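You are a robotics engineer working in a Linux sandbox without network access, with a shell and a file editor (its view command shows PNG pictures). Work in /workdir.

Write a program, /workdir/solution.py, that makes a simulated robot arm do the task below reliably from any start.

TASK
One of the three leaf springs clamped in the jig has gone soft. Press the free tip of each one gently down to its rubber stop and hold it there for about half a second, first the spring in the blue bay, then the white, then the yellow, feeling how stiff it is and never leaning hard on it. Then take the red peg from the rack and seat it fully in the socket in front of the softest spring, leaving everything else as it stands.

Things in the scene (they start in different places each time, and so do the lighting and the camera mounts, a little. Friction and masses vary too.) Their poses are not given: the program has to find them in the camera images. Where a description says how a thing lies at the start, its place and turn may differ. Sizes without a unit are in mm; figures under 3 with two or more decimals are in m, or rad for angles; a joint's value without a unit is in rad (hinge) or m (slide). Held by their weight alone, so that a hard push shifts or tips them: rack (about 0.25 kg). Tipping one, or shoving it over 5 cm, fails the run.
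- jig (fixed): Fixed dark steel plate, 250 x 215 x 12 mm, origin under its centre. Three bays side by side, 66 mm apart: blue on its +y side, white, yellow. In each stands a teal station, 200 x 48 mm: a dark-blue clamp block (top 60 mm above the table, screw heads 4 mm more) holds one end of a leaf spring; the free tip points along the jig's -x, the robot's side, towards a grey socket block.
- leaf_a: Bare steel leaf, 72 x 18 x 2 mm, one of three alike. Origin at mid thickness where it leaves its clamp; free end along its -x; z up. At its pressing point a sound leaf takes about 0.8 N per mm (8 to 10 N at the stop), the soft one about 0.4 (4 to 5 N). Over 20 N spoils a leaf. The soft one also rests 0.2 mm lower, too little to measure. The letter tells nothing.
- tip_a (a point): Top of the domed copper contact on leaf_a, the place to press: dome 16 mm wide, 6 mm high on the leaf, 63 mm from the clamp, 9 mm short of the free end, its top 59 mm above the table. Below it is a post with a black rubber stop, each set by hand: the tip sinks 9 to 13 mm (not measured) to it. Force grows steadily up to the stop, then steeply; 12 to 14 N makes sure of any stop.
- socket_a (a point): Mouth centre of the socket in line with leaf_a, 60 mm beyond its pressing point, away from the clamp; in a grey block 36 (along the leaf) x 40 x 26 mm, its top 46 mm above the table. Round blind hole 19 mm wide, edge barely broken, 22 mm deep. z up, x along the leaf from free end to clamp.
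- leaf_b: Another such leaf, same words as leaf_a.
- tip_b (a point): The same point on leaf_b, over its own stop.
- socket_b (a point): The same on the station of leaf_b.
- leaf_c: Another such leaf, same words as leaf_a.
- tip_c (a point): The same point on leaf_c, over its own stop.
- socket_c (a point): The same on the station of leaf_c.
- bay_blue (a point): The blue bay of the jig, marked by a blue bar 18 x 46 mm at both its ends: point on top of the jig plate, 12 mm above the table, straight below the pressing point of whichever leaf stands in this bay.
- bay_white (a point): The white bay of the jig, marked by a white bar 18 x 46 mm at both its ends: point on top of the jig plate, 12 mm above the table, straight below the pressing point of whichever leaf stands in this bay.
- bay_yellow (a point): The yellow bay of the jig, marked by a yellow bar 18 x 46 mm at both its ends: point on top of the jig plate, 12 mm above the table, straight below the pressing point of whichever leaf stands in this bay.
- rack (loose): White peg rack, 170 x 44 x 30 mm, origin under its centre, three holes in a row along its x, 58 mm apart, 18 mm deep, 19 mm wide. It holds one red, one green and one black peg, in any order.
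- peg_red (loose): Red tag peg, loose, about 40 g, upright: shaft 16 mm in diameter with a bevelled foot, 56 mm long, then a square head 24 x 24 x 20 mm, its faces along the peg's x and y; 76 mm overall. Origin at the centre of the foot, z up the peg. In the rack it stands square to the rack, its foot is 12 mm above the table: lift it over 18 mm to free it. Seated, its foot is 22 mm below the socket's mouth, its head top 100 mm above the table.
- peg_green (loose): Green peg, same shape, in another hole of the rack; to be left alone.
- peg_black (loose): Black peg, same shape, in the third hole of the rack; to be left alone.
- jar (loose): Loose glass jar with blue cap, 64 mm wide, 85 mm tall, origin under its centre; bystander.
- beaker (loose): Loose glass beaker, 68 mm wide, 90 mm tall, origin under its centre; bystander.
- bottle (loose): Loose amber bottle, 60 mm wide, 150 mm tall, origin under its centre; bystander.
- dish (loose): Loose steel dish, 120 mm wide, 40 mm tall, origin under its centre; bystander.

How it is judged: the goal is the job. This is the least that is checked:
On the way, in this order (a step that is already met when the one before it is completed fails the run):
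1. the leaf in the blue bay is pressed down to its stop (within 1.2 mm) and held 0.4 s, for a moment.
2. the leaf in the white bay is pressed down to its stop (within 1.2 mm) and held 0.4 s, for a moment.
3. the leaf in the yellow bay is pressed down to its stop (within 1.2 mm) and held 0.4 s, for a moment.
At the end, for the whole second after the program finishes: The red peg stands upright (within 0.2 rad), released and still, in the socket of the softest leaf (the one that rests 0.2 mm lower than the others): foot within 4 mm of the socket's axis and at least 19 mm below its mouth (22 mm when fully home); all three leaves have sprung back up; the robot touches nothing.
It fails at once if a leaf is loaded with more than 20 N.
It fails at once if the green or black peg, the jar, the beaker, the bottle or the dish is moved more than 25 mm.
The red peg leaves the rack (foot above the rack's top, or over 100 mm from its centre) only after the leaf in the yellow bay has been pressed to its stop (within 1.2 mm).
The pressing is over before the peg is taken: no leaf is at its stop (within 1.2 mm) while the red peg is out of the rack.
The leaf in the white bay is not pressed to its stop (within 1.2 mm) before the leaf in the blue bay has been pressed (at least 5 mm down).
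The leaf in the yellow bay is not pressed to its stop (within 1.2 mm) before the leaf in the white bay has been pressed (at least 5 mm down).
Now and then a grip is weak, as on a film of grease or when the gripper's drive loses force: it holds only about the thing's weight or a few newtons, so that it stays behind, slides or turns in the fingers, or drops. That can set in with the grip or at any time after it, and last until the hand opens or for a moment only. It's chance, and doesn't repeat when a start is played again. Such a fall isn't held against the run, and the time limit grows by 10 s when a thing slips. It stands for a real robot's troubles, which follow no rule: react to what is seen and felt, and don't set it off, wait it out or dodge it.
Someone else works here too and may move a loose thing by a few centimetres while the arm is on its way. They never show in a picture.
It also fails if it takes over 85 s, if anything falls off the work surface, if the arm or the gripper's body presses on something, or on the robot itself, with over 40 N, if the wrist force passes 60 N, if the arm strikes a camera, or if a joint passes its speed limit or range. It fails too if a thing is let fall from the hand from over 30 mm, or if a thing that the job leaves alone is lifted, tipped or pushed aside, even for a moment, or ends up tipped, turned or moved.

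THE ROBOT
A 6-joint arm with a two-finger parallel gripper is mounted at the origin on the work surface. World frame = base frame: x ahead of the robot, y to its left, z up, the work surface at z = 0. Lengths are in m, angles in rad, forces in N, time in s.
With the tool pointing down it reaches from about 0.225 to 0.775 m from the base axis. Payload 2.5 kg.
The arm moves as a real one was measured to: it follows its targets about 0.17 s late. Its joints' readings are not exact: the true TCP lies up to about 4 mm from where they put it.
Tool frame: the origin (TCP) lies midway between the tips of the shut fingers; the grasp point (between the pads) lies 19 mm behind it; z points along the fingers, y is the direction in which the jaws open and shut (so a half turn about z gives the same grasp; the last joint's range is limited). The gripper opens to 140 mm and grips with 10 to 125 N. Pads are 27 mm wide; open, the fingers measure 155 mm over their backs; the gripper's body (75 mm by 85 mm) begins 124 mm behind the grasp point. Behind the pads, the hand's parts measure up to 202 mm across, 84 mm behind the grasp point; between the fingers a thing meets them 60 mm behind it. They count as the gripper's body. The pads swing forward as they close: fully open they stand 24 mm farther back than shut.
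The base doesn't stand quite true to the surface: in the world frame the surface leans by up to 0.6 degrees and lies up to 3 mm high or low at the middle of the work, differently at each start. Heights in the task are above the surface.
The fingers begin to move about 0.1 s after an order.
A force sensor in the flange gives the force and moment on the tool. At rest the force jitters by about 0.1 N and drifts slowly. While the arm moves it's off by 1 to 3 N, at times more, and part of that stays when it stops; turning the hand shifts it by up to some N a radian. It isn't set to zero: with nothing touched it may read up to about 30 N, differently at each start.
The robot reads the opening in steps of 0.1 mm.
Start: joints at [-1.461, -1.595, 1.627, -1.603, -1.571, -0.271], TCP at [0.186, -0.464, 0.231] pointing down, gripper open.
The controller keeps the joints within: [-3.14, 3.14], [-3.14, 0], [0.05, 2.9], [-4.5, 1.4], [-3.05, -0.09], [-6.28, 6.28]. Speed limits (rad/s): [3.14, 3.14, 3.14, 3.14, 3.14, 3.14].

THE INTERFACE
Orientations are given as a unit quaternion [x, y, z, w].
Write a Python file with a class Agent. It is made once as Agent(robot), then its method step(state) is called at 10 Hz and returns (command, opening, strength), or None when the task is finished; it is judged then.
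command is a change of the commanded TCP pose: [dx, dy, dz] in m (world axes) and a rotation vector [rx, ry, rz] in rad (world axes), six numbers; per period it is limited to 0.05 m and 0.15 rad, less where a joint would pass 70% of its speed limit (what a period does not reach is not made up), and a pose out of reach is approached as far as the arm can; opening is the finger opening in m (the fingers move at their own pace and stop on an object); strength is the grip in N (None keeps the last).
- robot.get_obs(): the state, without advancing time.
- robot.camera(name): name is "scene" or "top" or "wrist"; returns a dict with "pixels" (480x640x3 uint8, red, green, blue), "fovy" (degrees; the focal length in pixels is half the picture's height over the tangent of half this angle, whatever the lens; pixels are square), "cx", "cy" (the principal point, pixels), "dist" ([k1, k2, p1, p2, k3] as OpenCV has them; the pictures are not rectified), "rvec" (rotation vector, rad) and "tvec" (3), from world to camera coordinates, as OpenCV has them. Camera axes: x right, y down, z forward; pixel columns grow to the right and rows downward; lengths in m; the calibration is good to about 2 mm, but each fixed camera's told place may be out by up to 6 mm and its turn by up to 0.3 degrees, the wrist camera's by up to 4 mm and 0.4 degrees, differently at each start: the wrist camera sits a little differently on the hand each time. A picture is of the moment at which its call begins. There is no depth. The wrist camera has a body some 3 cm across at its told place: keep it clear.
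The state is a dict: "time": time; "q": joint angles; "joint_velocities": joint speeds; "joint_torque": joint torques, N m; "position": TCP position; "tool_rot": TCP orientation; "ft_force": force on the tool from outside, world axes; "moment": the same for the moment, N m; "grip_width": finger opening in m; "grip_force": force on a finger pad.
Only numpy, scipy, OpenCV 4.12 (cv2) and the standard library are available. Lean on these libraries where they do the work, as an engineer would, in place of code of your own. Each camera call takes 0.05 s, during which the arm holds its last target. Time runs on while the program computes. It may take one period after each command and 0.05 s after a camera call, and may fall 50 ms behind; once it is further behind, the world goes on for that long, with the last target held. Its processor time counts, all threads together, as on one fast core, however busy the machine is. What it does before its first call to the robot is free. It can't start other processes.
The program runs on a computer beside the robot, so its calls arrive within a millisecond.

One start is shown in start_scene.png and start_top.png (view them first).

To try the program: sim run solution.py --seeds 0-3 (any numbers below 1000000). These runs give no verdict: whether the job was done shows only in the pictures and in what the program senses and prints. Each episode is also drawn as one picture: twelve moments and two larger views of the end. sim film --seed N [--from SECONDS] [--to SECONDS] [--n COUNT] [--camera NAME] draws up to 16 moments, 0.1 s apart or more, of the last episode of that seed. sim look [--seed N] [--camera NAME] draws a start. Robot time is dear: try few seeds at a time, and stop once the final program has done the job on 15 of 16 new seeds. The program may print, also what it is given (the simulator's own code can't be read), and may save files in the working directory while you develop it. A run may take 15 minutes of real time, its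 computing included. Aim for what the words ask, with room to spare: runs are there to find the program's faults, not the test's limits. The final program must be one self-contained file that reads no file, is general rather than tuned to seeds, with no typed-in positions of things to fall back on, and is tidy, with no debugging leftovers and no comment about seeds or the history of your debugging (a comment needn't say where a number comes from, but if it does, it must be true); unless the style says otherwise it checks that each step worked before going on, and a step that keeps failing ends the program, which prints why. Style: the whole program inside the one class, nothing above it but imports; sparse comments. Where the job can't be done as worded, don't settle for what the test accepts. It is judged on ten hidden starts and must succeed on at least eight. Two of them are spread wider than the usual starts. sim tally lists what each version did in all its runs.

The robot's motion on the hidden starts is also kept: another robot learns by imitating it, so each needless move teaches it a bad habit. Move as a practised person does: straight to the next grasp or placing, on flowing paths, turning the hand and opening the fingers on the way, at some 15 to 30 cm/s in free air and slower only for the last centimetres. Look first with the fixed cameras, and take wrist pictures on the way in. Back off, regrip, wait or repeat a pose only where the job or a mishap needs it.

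View /workdir/start_scene.png

View /workdir/start_top.png

```bash
cd /workdir; ls -la; sim --help; sim run --help; sim look --help; sim film --help; nproc; python3 -c "import matplotlib; print('mpl')"; python3 --version
```

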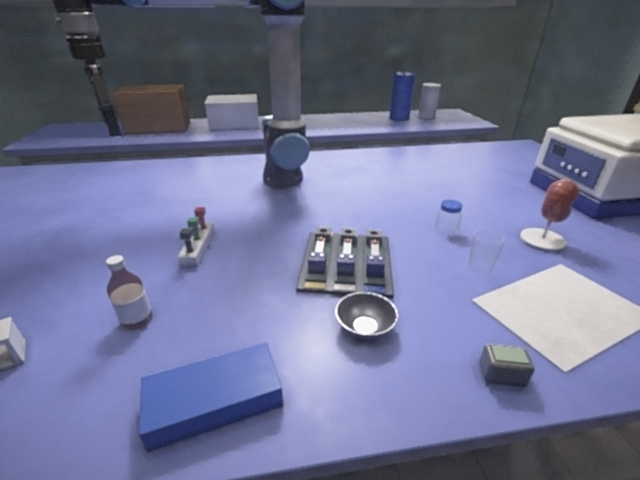

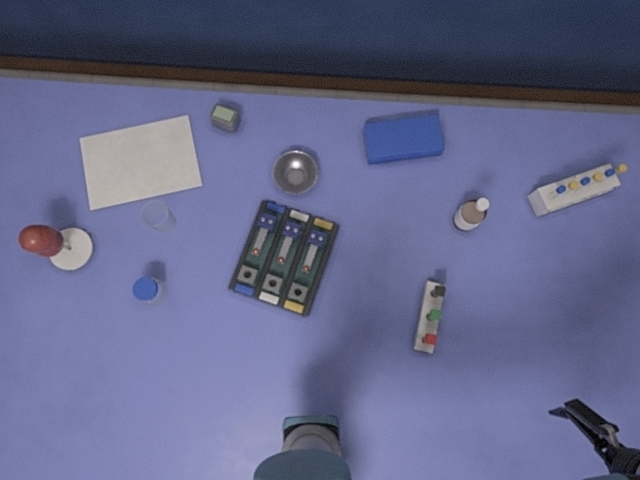

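```text
total 772
drwxr-xr-x  3 agent agent   4096 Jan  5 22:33 .
drwxr-xr-x 23 root  root    4096 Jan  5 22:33 ..
drwxr-xr-x  2 agent agent   4096 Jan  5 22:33 pics
-rw-r--r--  1 agent agent 375441 Jan  1  1970 start_scene.png
-rw-r--r--  1 agent agent 401028 Jan  1  1970 start_top.png
usage: sim [-h] {run,look,film,tally} ...

positional arguments:
  {run,look,film,tally}

options:
  -h, --help            show this help message and exit
usage: sim run [-h] [--seeds SEEDS] [--film] program

positional arguments:
  program

options:
  -h, --help     show this help message and exit
  --seeds SEEDS
  --film
usage: sim look [-h] [--seed SEED] [--camera CAMERA]

options:
  -h, --help       show this help message and exit
  --seed SEED
  --camera CAMERA
usage: sim film [-h] [--seed SEED] [--from START] [--to STOP] [--n N]
                [--camera CAMERA]

options:
  -h, --help       show this help message and exit
  --seed SEED
  --from START
  --to STOP
  --n N
  --camera CAMERA
4
Python 3.13.15
Traceback (most recent call last):
  File "<string>", line 1, in <module>
    import matplotlib; print('mpl')
    ^^^^^^^^^^^^^^^^^
ModuleNotFoundError: No module named 'matplotlib'
```

```bash
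cd /workdir; mkdir -p d; cat > grab.py <<'E'
import numpy as np, cv2, pickle, time, os
class Agent:
    def __init__(s, robot):
        s.r=robot
    def step(s, st):
        c={n:s.r.camera(n) for n in ('scene','top','wrist')}
        k=len([f for f in os.listdir('d') if f.startswith('s_')])
        tag='%d'%(abs(c['top']['tvec'][0])*1e7%100000)
        pickle.dump((st,c),open('d/s_%s.pkl'%tag,'wb'))
        print(tag,st)
        for n in c: print(n,{k:v for k,v in c[n].items() if k!='pixels'})
        return None
E
sim run grab.py --seeds 0-1; ls d pics; sim look --seed 2 --camera top; sim look --seed 0 --camera wrist; sim tally
```

```text
seed 0: ran (1.45 s)
  peaks (forces smoothed over 0.04 s; joint_speed as a share of its limit): {'wrist_N': 0.02, 'joint_speed': 0.0}
  printed:
    44032 {'time': 0.0, 'q': array([-1.4613  , -1.5945  ,  1.6272  , -1.6035  , -1.5708  , -0.271308]), 'joint_velocities': array([ 5.85917409e-04,  1.04882832e-05, -3.27772613e-04, -1.12911703e-03,
           -4.89529723e-04, -2.22862648e-05]), 'joint_torque': array([-6.33545986e-02, -2.24232615e+01, -2.37158411e+01, -2.69126191e+00,
           -1.67836912e-02,  1.60303476e-02]), 'position': array([ 0.18583733, -0.46419063,  0.23119886]), 'tool_rot': array([ 8.28150741e-01, -5.60505442e-01, -2.09911452e-07,  2.58885207e-06]), 'ft_force': array([ 3.23529288,  5.62669748, -9.38698347]), 'moment': array([ 0.18309212, -0.02289402,  0.05067252]), 'grip_force': 0.0, 'grip_width': 0.14003000000000002}
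    scene {'fovy': 67.2807994977857, 'cx': 319.2727766796703, 'cy': 246.96227905930223, 'dist': array([0.00977338, 0.        , 0.        , 0.        , 0.        ]), 'rvec': array([ 1.70983321,  1.48407795, -0.78979086]), 'tvec': array([-0.10885572, -0.25667923,  1.36262747])}
    top {'fovy': 54.39492343668068, 'cx': 318.91392757959915, 'cy': 247.76404862886457, 'dist': array([0.02182273, 0.        , 0.        , 0.        , 0.        ]), 'rvec': array([ 2.07372439, -2.12661288,  0.23154569]), 'tvec': array([0.02440324, 0.58341226, 1.07856161])}
    wrist {'fovy': 61.721142177846225, 'cx': 321.6794215597875, 'cy': 238.386801703256, 'dist': array([-0.02101245,  0.        ,  0.        ,  0.        ,  0.        ]), 'rvec': array([-0.58482447,  3.0339929 ,  0.30571281]), 'tvec': array([-0.01490855,  0.46345968,  0.55815234])}
seed 1: ran (1.45 s)
  peaks (forces smoothed over 0.04 s; joint_speed as a share of its limit): {'wrist_N': 0.02, 'joint_speed': 0.0}
  printed:
    82336 {'time': 0.0, 'q': array([-1.4613  , -1.5945  ,  1.6272  , -1.6035  , -1.5708  , -0.271296]), 'joint_velocities': array([-6.39920586e-05,  2.47627929e-04, -7.10935589e-04, -2.00135805e-04,
            1.21592549e-03,  6.92411408e-04]), 'joint_torque': array([  0.229479  , -22.69987441, -23.68116615,  -2.67526789,
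             0.0440833 ,   0.03728949]), 'position': array([ 0.18583733, -0.46419063,  0.23119886]), 'tool_rot': array([ 8.28147378e-01, -5.60510411e-01, -2.09895919e-07,  2.58885333e-06]), 'ft_force': array([ 0.67448199, -5.78585158, -2.43194005]), 'moment': array([0.0229589 , 0.00829103, 0.00717376]), 'grip_force': 0.0, 'grip_width': 0.14003000000000002}
    scene {'fovy': 67.2807994977857, 'cx': 319.2727766796703, 'cy': 246.96227905930223, 'dist': array([0.00977338, 0.        , 0.        , 0.        , 0.        ]), 'rvec': array([ 1.70435236,  1.41753231, -0.79910302]), 'tvec': array([-0.14012937, -0.23952908,  1.35318635])}
    top {'fovy': 54.39492343668068, 'cx': 318.91392757959915, 'cy': 247.76404862886457, 'dist': array([0.02182273, 0.        , 0.        , 0.        , 0.        ]), 'rvec': array([ 2.05850961, -2.14212241,  0.23167427]), 'tvec': array([0.04823364, 0.57897122, 1.10042847])}
    wrist {'fovy': 61.721142177846225, 'cx': 321.6794215597875, 'cy': 238.386801703256, 'dist': array([-0.02101245,  0.        ,  0.        ,  0.        ,  0.        ]), 'rvec': array([-0.58482451,  3.03399286,  0.30571256]), 'tvec': array([-0.01490672,  0.46345926,  0.55815517])}
2 run
d:
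s_44032.pkl
s_82336.pkl

pics:
picture: /workdir/pics/look_1.png
picture: /workdir/pics/look_2.png
version 1, grab.py: 2 runs, on seeds 0-1; peak wrist force 0 N, highest fall 0 mm, largest shift of a thing to be left alone 0 mm
The program as it stands hasn't run.
```

View /workdir/pics/look_1.png

View /workdir/pics/look_2.png

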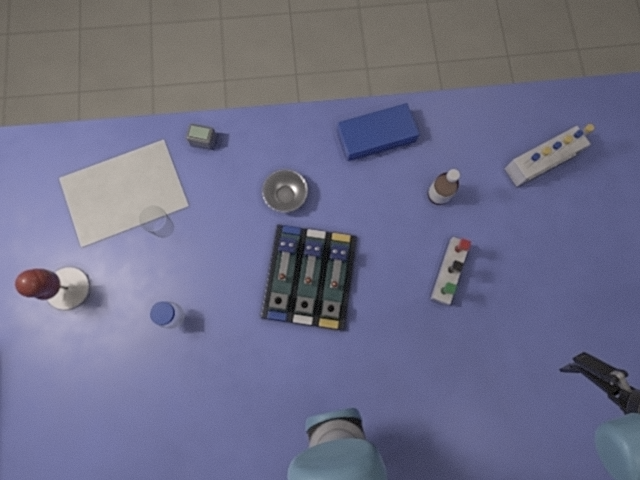

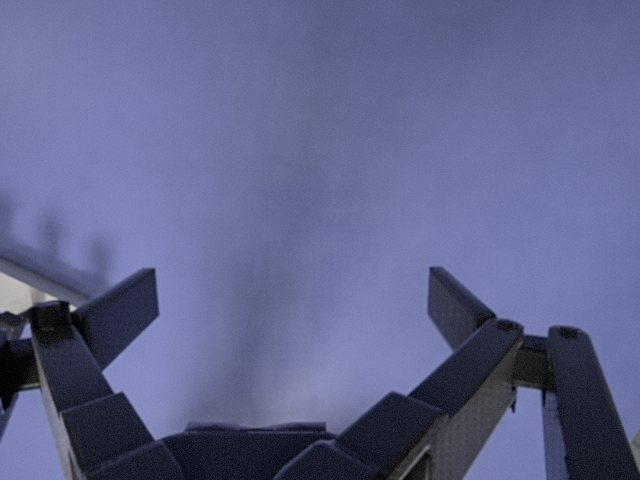

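```bash
cd /workdir; mkdir -p L; for s in $(seq 0 23); do p=$(sim look --seed $s --camera top | awk '{print $2}'); cp $p L/top_$s.png; done
cat > a.py <<'E'
import cv2,numpy as np,pickle,glob
from scipy.spatial.transform import Rotation as R
im=[cv2.resize(cv2.imread(f'L/top_{s}.png'),(400,300),interpolation=cv2.INTER_AREA) for s in range(20)]
cv2.imwrite('m.png',np.vstack([np.hstack(im[i*4:i*4+4]) for i in range(5)]))
np.set_printoptions(precision=4,suppress=True)
for f in glob.glob('d/s_*'):
    st,c=pickle.load(open(f,'rb'))
    for n in c:
        Rc=R.from_rotvec(c[n]['rvec']).as_matrix();p=-Rc.T@c[n]['tvec'];print(n,p,Rc[2])
    Rt=R.from_quat(st['tool_rot']).as_matrix();print(Rt);print(Rt.T@(p-st['position']));print(Rt.T@Rc.T)
E
python3 a.py
```

View /workdir/m.png

```text
scene [ 1.2819 -0.0862  0.5327] [-0.8267  0.1289 -0.5476]
top [0.3289 0.0072 1.1815] [ 0.2228  0.0022 -0.9749]
wrist [ 0.1957 -0.5307  0.4546] [-0.0729  0.1855 -0.9799]
[[ 0.3717 -0.9284 -0.    ]
 [-0.9284 -0.3717 -0.    ]
 [ 0.      0.     -1.    ]]
[ 0.0654  0.0155 -0.2234]
[[-0.0001 -0.9799 -0.1993]
 [ 1.      0.0002 -0.0013]
 [ 0.0013 -0.1993  0.9799]]
scene [ 1.2887 -0.1044  0.4864] [-0.844   0.163  -0.5109]
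top [0.3211 0.025  1.202 ] [ 0.2224  0.0002 -0.9749]
wrist [ 0.1957 -0.5307  0.4546] [-0.0729  0.1855 -0.9799]
[[ 0.3717 -0.9284 -0.    ]
 [-0.9284 -0.3717 -0.    ]
 [ 0.      0.     -1.    ]]
[ 0.0654  0.0155 -0.2234]
[[-0.0001 -0.9799 -0.1993]
 [ 1.      0.0002 -0.0013]
 [ 0.0013 -0.1993  0.9799]]
```

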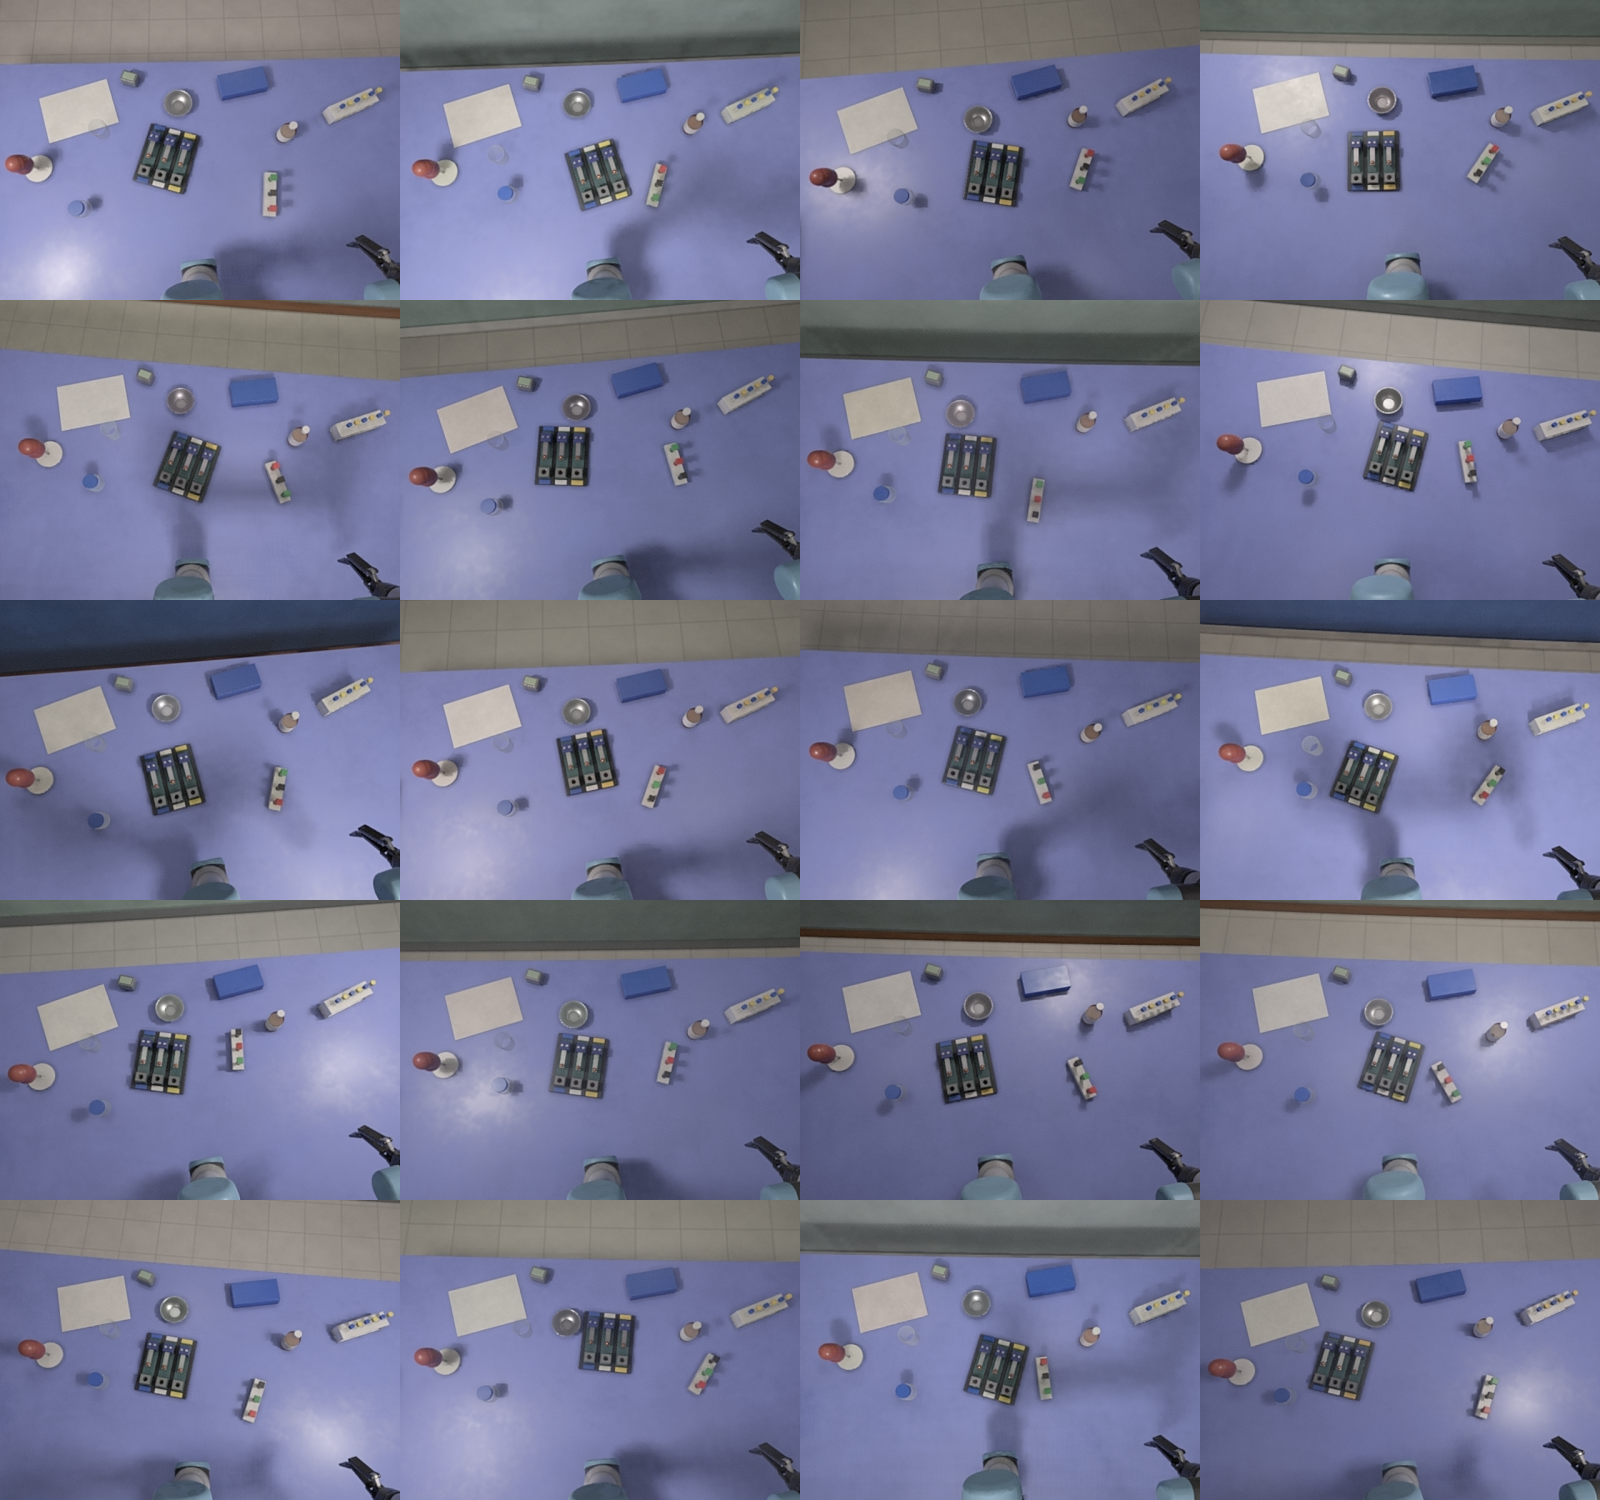

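```bash
cd /workdir; cat > u.py <<'E'
import cv2,numpy as np,pickle,glob
from scipy.spatial.transform import Rotation as R
np.set_printoptions(precision=4,suppress=True,linewidth=160)
def K(c):
    f=240/np.tan(np.radians(c['fovy'])/2);return np.array([[f,0,c['cx']],[0,f,c['cy']],[0,0,1]])
def proj(c,P): return cv2.projectPoints(np.array(P,float).reshape(-1,3),c['rvec'],c['tvec'],K(c),c['dist'])[0].reshape(-1,2)
def ortho(c,z,x0,x1,y0,y1,res):
    X,Y=np.meshgrid(np.arange(x1,x0,-res),np.arange(y1,y0,-res),indexing='ij')
    uv=proj(c,np.stack([X,Y,X*0+z],-1)).reshape(*X.shape,2).astype('f4')
    return cv2.remap(c['pixels'],uv,None,cv2.INTER_CUBIC)
E
cat > a.py <<'E'
from u import *
o=[]
for f in sorted(glob.glob('d/s_*')):
    st,c=pickle.load(open(f,'rb'))
    o.append(ortho(c['top'],.03,.35,.75,-.4,.3,.0005))
cv2.imwrite('m.png',np.vstack(o)[...,::-1])
E
python3 a.py
```

View /workdir/m.png

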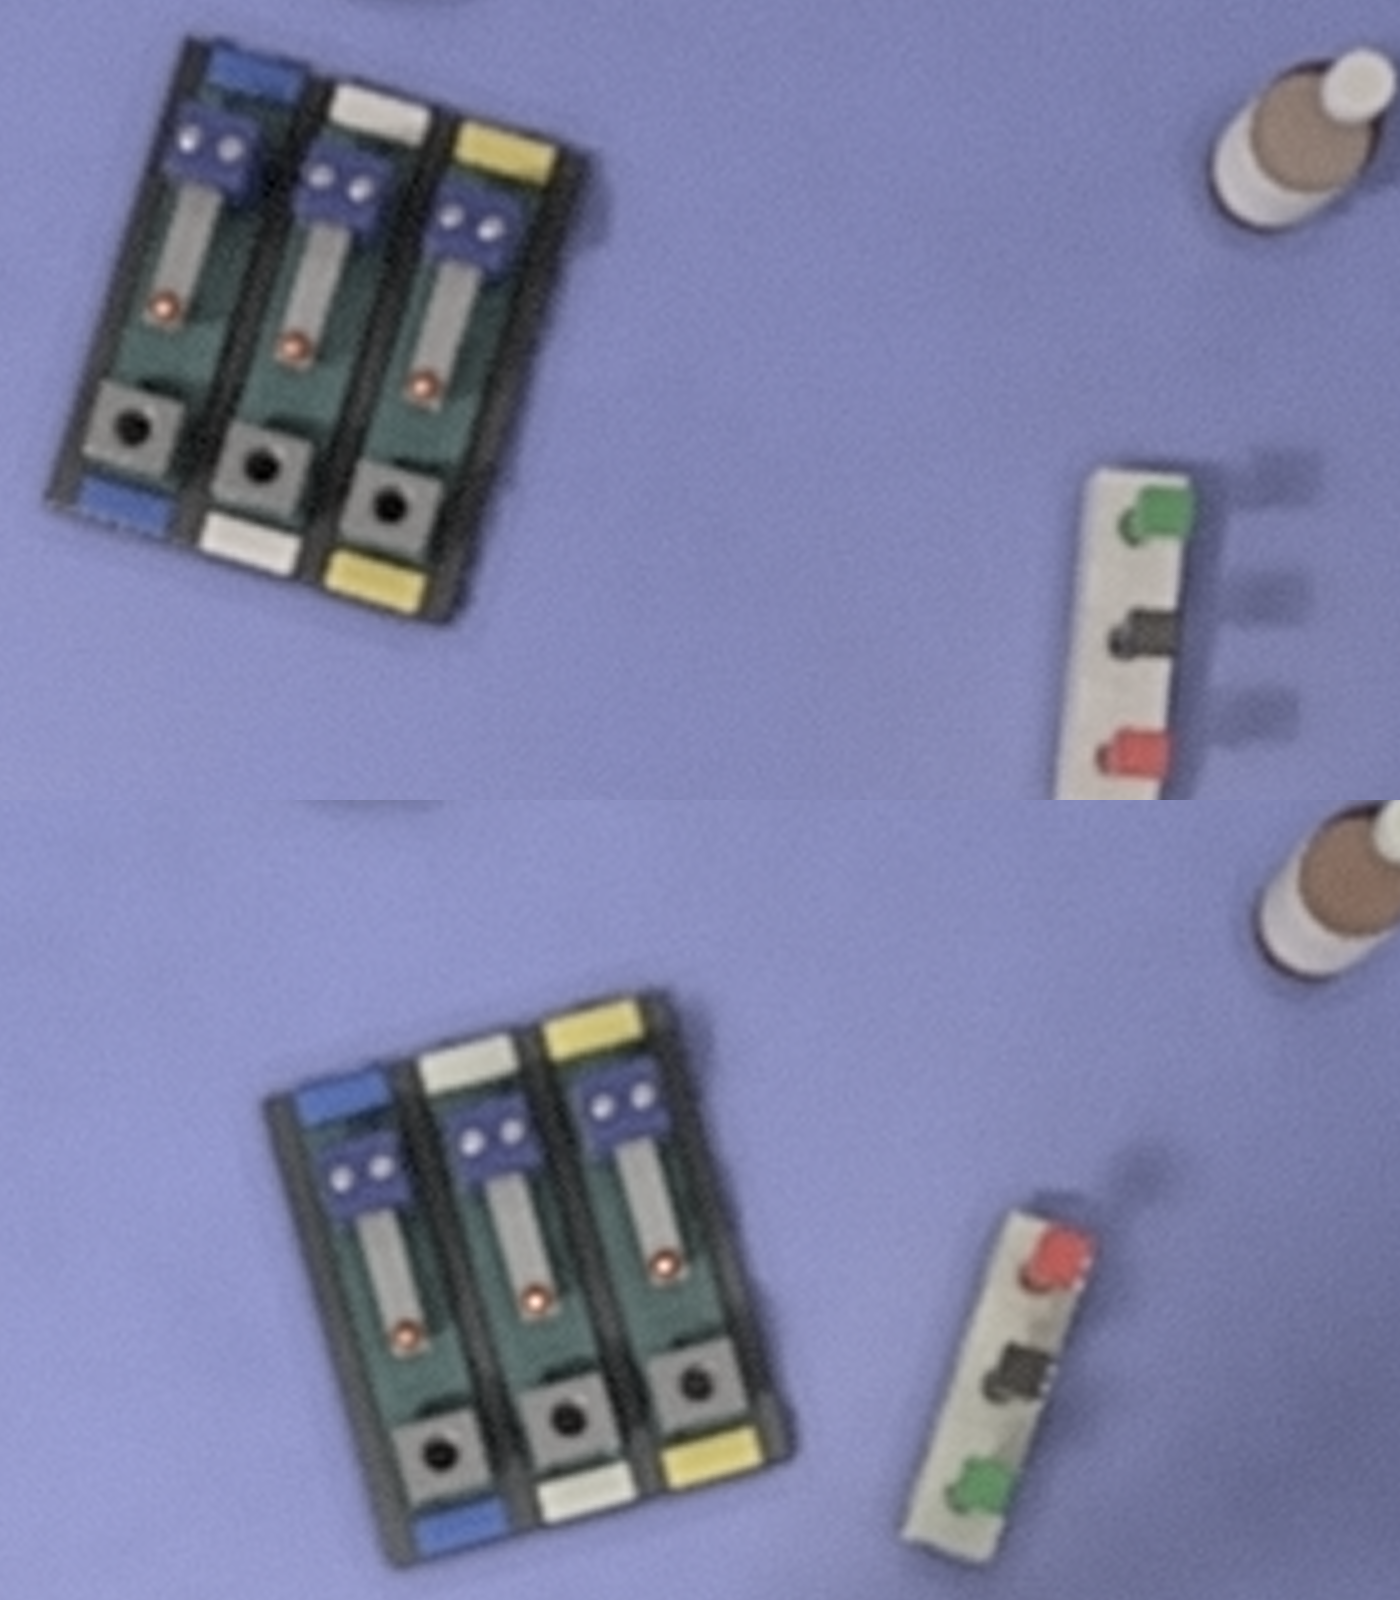

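```bash
cd /workdir; cat > a.py <<'E'
from u import *
st,c=pickle.load(open('d/s_82336.pkl','rb'));c=c['top']
Rc=R.from_rotvec(c['rvec']).as_matrix();o=-Rc.T@c['tvec']
for n,u,v,z in [('db',406,1336,.056),('dw',536,1301,.056),('dy',664,1266,.056),('sw',567,1421,.046),('w1',468,1063,.012),('w2',587,1491,.012),('red',1066,1256,.088),('green',986,1484,.088)]:
    p=np.array([.75-(v-800)*.0005,.3-u*.0005,.03]);print(n,o+(p-o)*(z-o[2])/(p[2]-o[2]))
E
python3 a.py
```

```text
db [0.4784 0.0954 0.056 ]
dw [0.4955 0.0318 0.056 ]
dy [ 0.5127 -0.0307  0.056 ]
sw [0.4379 0.0166 0.046 ]
w1 [0.6231 0.0666 0.012 ]
w2 [0.4058 0.0062 0.012 ]
red [ 0.5121 -0.2202  0.088 ]
green [ 0.4037 -0.1822  0.088 ]
```

```bash
cd /workdir; cat > ex.py <<'E'
import numpy as np, cv2, pickle
from scipy.spatial.transform import Rotation as R
class Agent:
    def __init__(s, robot):
        s.r=robot; s.g=None; s.log=[]; s.pics={}; s.open=.14; s.str=60; s.tag=''
    def step(s, st):
        s.st=st
        if s.g is None:
            s.p=st['position'].copy(); s.R=R.from_quat(st['tool_rot']); s.g=s.run()
        s.log.append((s.tag,st,s.p.copy()))
        n=next(s.g,None)
        if n is None:
            pickle.dump((s.log,s.pics),open('d/ex.pkl','wb')); return None
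        p,r=n; c=np.r_[p-s.p,(r*s.R.inv()).as_rotvec()]; s.p,s.R=p,r
        return c,s.open,s.str
    def pic(s,n):
        s.pics[n]=(s.r.get_obs(),{k:s.r.camera(k) for k in('wrist','top','scene')})
    def go(s,p,yaw,T,w=4):
        p0,r0=s.p,s.R; r=R.from_euler('xz',[np.pi,yaw]); d=(r*r0.inv()).as_rotvec(); n=int(T*10)
        for i in range(1,n+1):
            u=i/n;u=u*u*(3-2*u); yield p0+(np.array(p)-p0)*u,R.from_rotvec(d*u)*r0
        for i in range(w): yield s.p,s.R
    def run(s):
        s.pic('start'); s.open=0; y=.268
        yield from s.go([.478,.06,.16],y,3); s.pic('high')
        yield from s.go([.4784,.0954,.10],y,1); s.pic('mid')
        yield from s.go([.4784,.0954,.069],y,1,6); s.pic('low')
        f0=s.st['ft_force'][2]; s.tag='press'
        while s.st['ft_force'][2]-f0<11.5 and s.p[2]>.035:
            yield s.p-[0,0,.0003 if s.st['ft_force'][2]-f0>2 else .0008],s.R
        for i in range(6): yield s.p,s.R
        s.pic('pressed')
        yield from s.go([.4784,.0954,.15],y,1); s.tag=''
        s.open=.055; y=-.337
        yield from s.go([.5121,-.2202,.16],y,2); s.pic('rack')
        yield from s.go([.5121,-.2202,.10],y,1); s.pic('rack2')
        yield from s.go([.5121,-.2202,.062],y,1); s.pic('rack3')
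        s.open=0; s.str=40; s.tag='grip'
        for i in range(10): yield s.p,s.R
        s.pic('grip')
        yield from s.go([.5121,-.2202,.15],y,1); s.pic('lift'); s.tag=''
        yield from s.go([.4379,.0166,.14],.268,2); s.pic('over')
        yield from s.go([.4379,.0166,.106],.268,1); s.pic('over2')
        f0=s.st['ft_force'][2]; s.tag='ins'
        while s.st['ft_force'][2]-f0<5 and s.p[2]>.06:
            yield s.p-[0,0,.001],s.R
        for i in range(5): yield s.p,s.R
        s.pic('in')
E
sim run ex.py --seeds 1
cat > a.py <<'E'
from u import *
log,pics=pickle.load(open('d/ex.pkl','rb'))
for t,st,p in log:
    if t: print(t,'%.2f'%st['time'],(p*1000).round(2),((st['position']-p)*1000).round(2),(st['ft_force']-log[0][1]['ft_force']).round(2),round(st['grip_width'],4),round(st['grip_force'],1))
im=[v[1]['wrist']['pixels'] for v in pics.values()][1:]
cv2.imwrite('m.png',np.vstack([np.hstack(im[i*3:i*3+3]) for i in range(4)])[...,::-1])
E
python3 a.py
```

View /workdir/m.png

```text
seed 1: ran (30.05 s)
  peaks (forces smoothed over 0.04 s; joint_speed as a share of its limit): {'wrist_N': 25.31, 'joint_speed': 0.25}
seed 1 drawn, picture: /workdir/pics/film_3_1.png
1 run
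press 7.10 [478.4  95.4  68.2] [ 0.01 -0.    0.74] [0.8  5.2  0.32] 0.0 0.0
press 7.20 [478.4  95.4  67.4] [ 0.01 -0.    1.1 ] [0.55 4.99 0.4 ] 0.0 0.0
press 7.30 [478.4  95.4  66.6] [0.01 0.   1.21] [0.51 4.9  0.01] 0.0 0.0
press 7.40 [478.4  95.4  65.8] [0.   0.   1.25] [1.06 4.86 0.6 ] 0.0 0.0
press 7.50 [478.4  95.4  65. ] [0.   0.   1.25] [0.43 5.32 0.92] 0.0 0.0
press 7.60 [478.4  95.4  64.2] [0.   0.   1.26] [0.81 5.32 0.61] 0.0 0.0
press 7.70 [478.4  95.4  63.4] [0.   0.   1.26] [1.26 4.8  0.6 ] 0.0 0.0
press 7.80 [478.4  95.4  62.6] [-0.    0.    1.26] [1.02 4.98 1.49] 0.0 0.0
press 7.90 [478.4  95.4  61.8] [0.   0.   1.26] [1.26 4.92 0.71] 0.0 0.0
press 8.00 [478.4  95.4  61. ] [0.   0.   1.26] [1.52 4.94 1.25] 0.0 0.0
press 8.10 [478.4  95.4  60.2] [0.   0.   1.26] [1.27 4.79 1.22] 0.0 0.0
press 8.20 [478.4  95.4  59.4] [-0.   -0.    1.25] [1.68 5.46 0.72] 0.0 0.0
press 8.30 [478.4  95.4  58.6] [0.   0.   1.26] [0.98 4.97 1.48] 0.0 0.2
press 8.40 [478.4  95.4  57.8] [-0.01 -0.02  1.29] [0.7  4.85 2.11] -0.0 0.6
press 8.50 [478.4  95.4  57. ] [-0.04 -0.04  1.3 ] [0.29 4.88 2.68] -0.0 0.9
press 8.60 [478.4  95.4  56.7] [-0.06 -0.05  0.85] [-0.96  5.19  2.86] -0.0 1.2
press 8.70 [478.4  95.4  56.4] [-0.08 -0.05  0.64] [-1.33  4.75  3.48] -0.0 1.4
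press 8.80 [478.4  95.4  56.1] [-0.09 -0.05  0.57] [-1.6   4.84  3.4 ] -0.0 1.5
press 8.90 [478.4  95.4  55.8] [-0.1  -0.07  0.56] [-1.59  4.81  4.48] -0.0 1.6
press 9.00 [478.4  95.4  55.5] [-0.1  -0.07  0.56] [-1.74  4.59  4.43] -0.0 1.8
press 9.10 [478.4  95.4  55.2] [-0.11 -0.07  0.56] [-2.06  4.59  4.32] -0.0 1.9
press 9.20 [478.4  95.4  54.9] [-0.11 -0.08  0.56] [-1.92  4.56  4.71] -0.0 2.0
press 9.30 [478.4  95.4  54.6] [-0.12 -0.08  0.57] [-1.99  4.76  5.12] -0.0 2.1
press 9.40 [478.4  95.4  54.3] [-0.13 -0.08  0.57] [-2.32  4.59  4.86] -0.0 2.2
press 9.50 [478.4  95.4  54. ] [-0.13 -0.08  0.58] [-2.28  4.63  5.21] -0.0 2.3
press 9.60 [478.4  95.4  53.7] [-0.14 -0.09  0.59] [-2.26  4.66  5.77] -0.0 2.4
press 9.70 [478.4  95.4  53.4] [-0.13 -0.09  0.6 ] [-2.56  4.65  6.12] -0.0 2.5
press 9.80 [478.4  95.4  53.1] [-0.14 -0.09  0.6 ] [-3.22  4.41  6.56] -0.0 2.7
press 9.90 [478.4  95.4  52.8] [-0.14 -0.1   0.61] [-3.27  4.34  6.38] -0.0 2.8
press 10.00 [478.4  95.4  52.5] [-0.14 -0.1   0.62] [-3.26  4.45  6.16] -0.0 2.9
press 10.10 [478.4  95.4  52.2] [-0.14 -0.1   0.63] [-3.46  4.45  6.35] -0.0 3.0
press 10.20 [478.4  95.4  51.9] [-0.14 -0.1   0.63] [-2.87  4.06  7.18] -0.0 3.1
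press 10.30 [478.4  95.4  51.6] [-0.14 -0.1   0.65] [-3.2   4.14  6.99] -0.0 3.2
press 10.40 [478.4  95.4  51.3] [-0.13 -0.1   0.65] [-3.14  4.47  7.25] -0.0 3.3
press 10.50 [478.4  95.4  51. ] [-0.13 -0.11  0.66] [-3.3   4.33  7.75] -0.0 3.4
press 10.60 [478.4  95.4  50.7] [-0.12 -0.11  0.68] [-2.94  4.24  7.65] -0.0 3.5
press 10.70 [478.4  95.4  50.4] [-0.12 -0.11  0.68] [-3.29  4.31  8.06] -0.0 3.6
press 10.80 [478.4  95.4  50.1] [-0.11 -0.11  0.7 ] [-3.51  4.2   8.12] -0.0 3.7
press 10.90 [478.4  95.4  49.8] [-0.11 -0.11  0.71] [-2.98  4.32  8.55] -0.0 3.8
press 11.00 [478.4  95.4  49.5] [-0.1  -0.11  0.72] [-3.27  4.01  8.27] -0.0 3.9
press 11.10 [478.4  95.4  49.2] [-0.09 -0.11  0.73] [-3.27  4.45  8.73] -0.0 4.0
press 11.20 [478.4  95.4  48.9] [-0.08 -0.11  0.75] [-3.17  4.34  8.77] -0.0 4.2
press 11.30 [478.4  95.4  48.6] [-0.07 -0.11  0.76] [-3.6   4.27  8.58] -0.0 4.3
press 11.40 [478.4  95.4  48.3] [-0.06 -0.11  0.77] [-3.23  4.26  9.33] -0.0 4.4
press 11.50 [478.4  95.4  48. ] [-0.04 -0.11  0.78] [-3.34  4.18  9.29] -0.0 4.5
press 11.60 [478.4  95.4  47.7] [-0.03 -0.11  0.8 ] [-3.43  4.47  9.67] -0.0 4.6
press 11.70 [478.4  95.4  47.4] [-0.02 -0.11  0.82] [-3.63  3.84  9.68] -0.0 4.7
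press 11.80 [478.4  95.4  47.1] [ 0.   -0.1   0.83] [-3.68  3.97  9.69] -0.0 4.8
press 11.90 [478.4  95.4  46.8] [ 0.02 -0.11  0.85] [-3.69  4.28 10.13] -0.0 4.9
press 12.00 [478.4  95.4  46.5] [ 0.04 -0.1   0.87] [-3.24  3.41  9.92] -0.0 5.0
press 12.10 [478.4  95.4  46.2] [ 0.05 -0.1   0.88] [-3.5   4.1  10.29] -0.0 5.1
press 12.20 [478.4  95.4  45.9] [ 0.08 -0.11  0.92] [-3.81  4.27 11.26] -0.0 5.7
press 12.30 [478.4  95.4  45.6] [ 0.11 -0.12  0.99] [-4.67  4.45 13.86] -0.0 6.6
press 12.40 [478.4  95.4  45.6] [ 0.15 -0.13  0.8 ] [-5.28  3.62 15.28] -0.0 7.4
press 12.50 [478.4  95.4  45.6] [ 0.16 -0.13  0.71] [-5.56  4.19 15.78] -0.0 7.7
press 12.60 [478.4  95.4  45.6] [ 0.17 -0.14  0.69] [-5.87  3.83 16.48] -0.0 7.8
press 12.70 [478.4  95.4  45.6] [ 0.17 -0.14  0.69] [-5.88  4.04 16.57] -0.0 7.8
press 12.80 [478.4  95.4  45.6] [ 0.18 -0.14  0.69] [-5.66  4.15 16.58] -0.0 7.8
press 12.90 [478.4  95.4  45.6] [ 0.18 -0.14  0.69] [-5.79  4.26 16.5 ] -0.0 7.8
press 13.15 [478.4   95.4   48.52] [ 0.1  -0.13 -2.04] [-5.73  3.94 14.58] -0.0 7.0
press 13.25 [478.4   95.4   56.46] [-0.06 -0.1  -8.18] [-2.97  4.97  9.19] -0.0 4.6
press 13.35 [478.4   95.4   68.15] [ -0.2   -0.1  -14.52] [-1.42  4.49  4.21] -0.0 2.5
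press 13.45 [478.4   95.4   82.35] [ -0.02  -0.01 -19.54] [ 1.03  4.51 -0.29] -0.0 0.0
press 13.55 [478.4  95.4  97.8] [  0.11  -0.01 -22.69] [ 1.41  5.62 -0.63] -0.0 0.0
press 13.65 [478.4   95.4  113.25] [  0.23  -0.02 -23.86] [ 2.11  5.23 -1.05] -0.0 0.0
press 13.75 [478.4   95.4  127.45] [  0.32  -0.02 -23.06] [ 2.06  4.97 -0.17] -0.0 0.0
press 13.85 [478.4   95.4  139.14] [  0.35  -0.03 -20.28] [ 1.36  5.84 -1.27] -0.0 0.0
press 13.95 [478.4   95.4  147.08] [  0.34  -0.03 -15.53] [ 0.61  5.37 -0.01] -0.0 0.0
press 14.05 [478.4  95.4 150. ] [ 0.3  -0.02 -8.8 ] [1.52 4.76 0.91] -0.0 0.0
press 14.15 [478.4  95.4 150. ] [ 0.22 -0.01 -3.2 ] [1.75 5.05 0.2 ] -0.0 0.0
press 14.25 [478.4  95.4 150. ] [ 0.12 -0.01 -0.99] [1.43 5.2  0.38] -0.0 0.0
press 14.35 [478.4  95.4 150. ] [ 0.04 -0.   -0.3 ] [ 1.15  5.   -0.22] -0.0 0.0
press 14.45 [478.4  95.4 150. ] [ 0.04 -0.   -0.08] [ 0.35  5.16 -0.37] -0.0 0.0
grip 20.20 [ 512.1 -220.2   62. ] [-0.  0. -0.] [1.14 2.7  0.58] 0.055 0.0
grip 20.30 [ 512.1 -220.2   62. ] [0. 0. 0.] [ 1.03  2.6  -0.21] 0.0327 0.0
grip 20.40 [ 512.1 -220.2   62. ] [ 0.13 -0.05  0.17] [0.85 2.63 1.96] 0.0223 40.8
grip 20.50 [ 512.1 -220.2   62. ] [ 0.12 -0.05  0.16] [1.13 3.08 1.97] 0.0223 40.8
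grip 20.60 [ 512.1 -220.2   62. ] [ 0.12 -0.05  0.17] [0.83 3.42 1.88] 0.0223 40.8
grip 20.70 [ 512.1 -220.2   62. ] [ 0.12 -0.05  0.17] [1.2  3.15 2.06] 0.0223 40.8
grip 20.80 [ 512.1 -220.2   62. ] [ 0.12 -0.05  0.16] [1.23 2.86 1.76] 0.0223 40.8
grip 20.90 [ 512.1 -220.2   62. ] [ 0.12 -0.05  0.17] [1.34 2.58 1.98] 0.0223 40.8
grip 21.00 [ 512.1 -220.2   62. ] [ 0.12 -0.05  0.17] [1.04 2.81 2.1 ] 0.0223 40.8
grip 21.10 [ 512.1 -220.2   62. ] [ 0.12 -0.05  0.17] [1.04 2.84 2.01] 0.0223 40.8
grip 21.35 [ 512.1  -220.2    64.46] [ 0.03  0.01 -2.17] [ 0.91  2.77 -0.61] 0.0223 40.6
grip 21.45 [ 512.1  -220.2    71.15] [-0.12  0.08 -7.34] [ 1.29  2.77 -0.81] 0.0223 40.6
grip 21.55 [ 512.1  -220.2    81.01] [ -0.13   0.09 -12.52] [ 1.78  3.66 -0.92] 0.0223 40.6
grip 21.65 [ 512.1  -220.2    92.98] [ -0.08   0.05 -16.6 ] [ 1.65  3.37 -1.2 ] 0.0223 40.6
grip 21.75 [ 512.1 -220.2  106. ] [  0.    -0.01 -19.18] [ 1.94  2.59 -1.01] 0.0223 40.6
grip 21.85 [ 512.1  -220.2   119.02] [  0.07  -0.06 -20.16] [ 1.62  2.61 -0.34] 0.0223 40.6
grip 21.95 [ 512.1  -220.2   130.99] [  0.13  -0.1  -19.47] [ 1.82  2.69 -1.75] 0.0223 40.6
grip 22.05 [ 512.1  -220.2   140.85] [  0.16  -0.12 -17.12] [ 2.36  2.37 -0.56] 0.0223 40.6
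grip 22.15 [ 512.1  -220.2   147.54] [  0.16  -0.12 -13.11] [ 1.84  3.27 -0.6 ] 0.0223 40.6
grip 22.25 [ 512.1 -220.2  150. ] [ 0.16 -0.12 -7.44] [ 2.49  2.93 -0.01] 0.0223 40.6
grip 22.35 [ 512.1 -220.2  150. ] [ 0.11 -0.08 -2.72] [1.61 2.8  0.19] 0.0223 40.6
grip 22.45 [ 512.1 -220.2  150. ] [ 0.05 -0.04 -0.87] [ 1.57  2.92 -0.91] 0.0223 40.6
grip 22.55 [ 512.1 -220.2  150. ] [ 0.   -0.   -0.29] [ 1.46  3.02 -0.58] 0.0223 40.6
grip 22.65 [ 512.1 -220.2  150. ] [-0.    0.01 -0.12] [ 1.19  3.   -0.82] 0.0223 40.6
ins 27.00 [437.9  16.6 105. ] [-0.02  0.01  0.89] [1.6  4.5  0.09] 0.0223 40.6
ins 27.10 [437.9  16.6 104. ] [-0.02  0.01  1.33] [ 1.31  4.45 -0.21] 0.0223 40.6
ins 27.20 [437.9  16.6 103. ] [-0.03  0.01  1.47] [ 1.38  4.47 -0.1 ] 0.0223 40.6
ins 27.30 [437.9  16.6 102. ] [-0.03  0.01  1.51] [ 1.21  4.82 -0.59] 0.0223 40.6
ins 27.40 [437.9  16.6 101. ] [-0.03  0.    1.53] [ 1.4   5.35 -0.47] 0.0223 40.6
ins 27.50 [437.9  16.6 100. ] [-0.03  0.01  1.53] [ 0.68  4.85 -0.4 ] 0.0223 40.6
ins 27.60 [437.9  16.6  99. ] [-0.03  0.01  1.53] [ 1.21  4.94 -0.2 ] 0.0223 40.6
ins 27.70 [437.9  16.6  98. ] [-0.04  0.01  1.53] [ 1.38  4.85 -0.05] 0.0223 40.6
ins 27.80 [437.9  16.6  97. ] [-0.03  0.01  1.53] [ 1.09  5.21 -0.16] 0.0223 40.6
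ins 27.90 [437.9  16.6  96. ] [-0.03  0.01  1.53] [ 1.34  5.21 -0.39] 0.0223 40.6
ins 28.00 [437.9  16.6  95. ] [-0.03  0.01  1.54] [1.19 5.14 0.24] 0.0223 40.6
ins 28.10 [437.9  16.6  94. ] [ 0.29 -0.05  1.92] [-0.06  5.62 12.71] 0.0223 41.8
ins 28.20 [437.9  16.6  94. ] [ 0.79 -0.15  1.72] [-1.16  5.85 20.58] 0.0223 42.6
ins 28.30 [437.9  16.6  94. ] [ 1.22 -0.32  1.65] [-0.79  5.74 23.48] 0.0223 42.9
ins 28.40 [437.9  16.6  94. ] [ 1.28 -0.32  1.63] [-1.13  5.74 24.46] 0.0223 43.0
ins 28.50 [437.9  16.6  94. ] [ 1.3  -0.32  1.62] [-1.51  5.73 25.06] 0.0223 43.1
ins 28.60 [437.9  16.6  94. ] [ 1.3  -0.32  1.62] [-1.4   5.44 25.37] 0.0223 43.1
```

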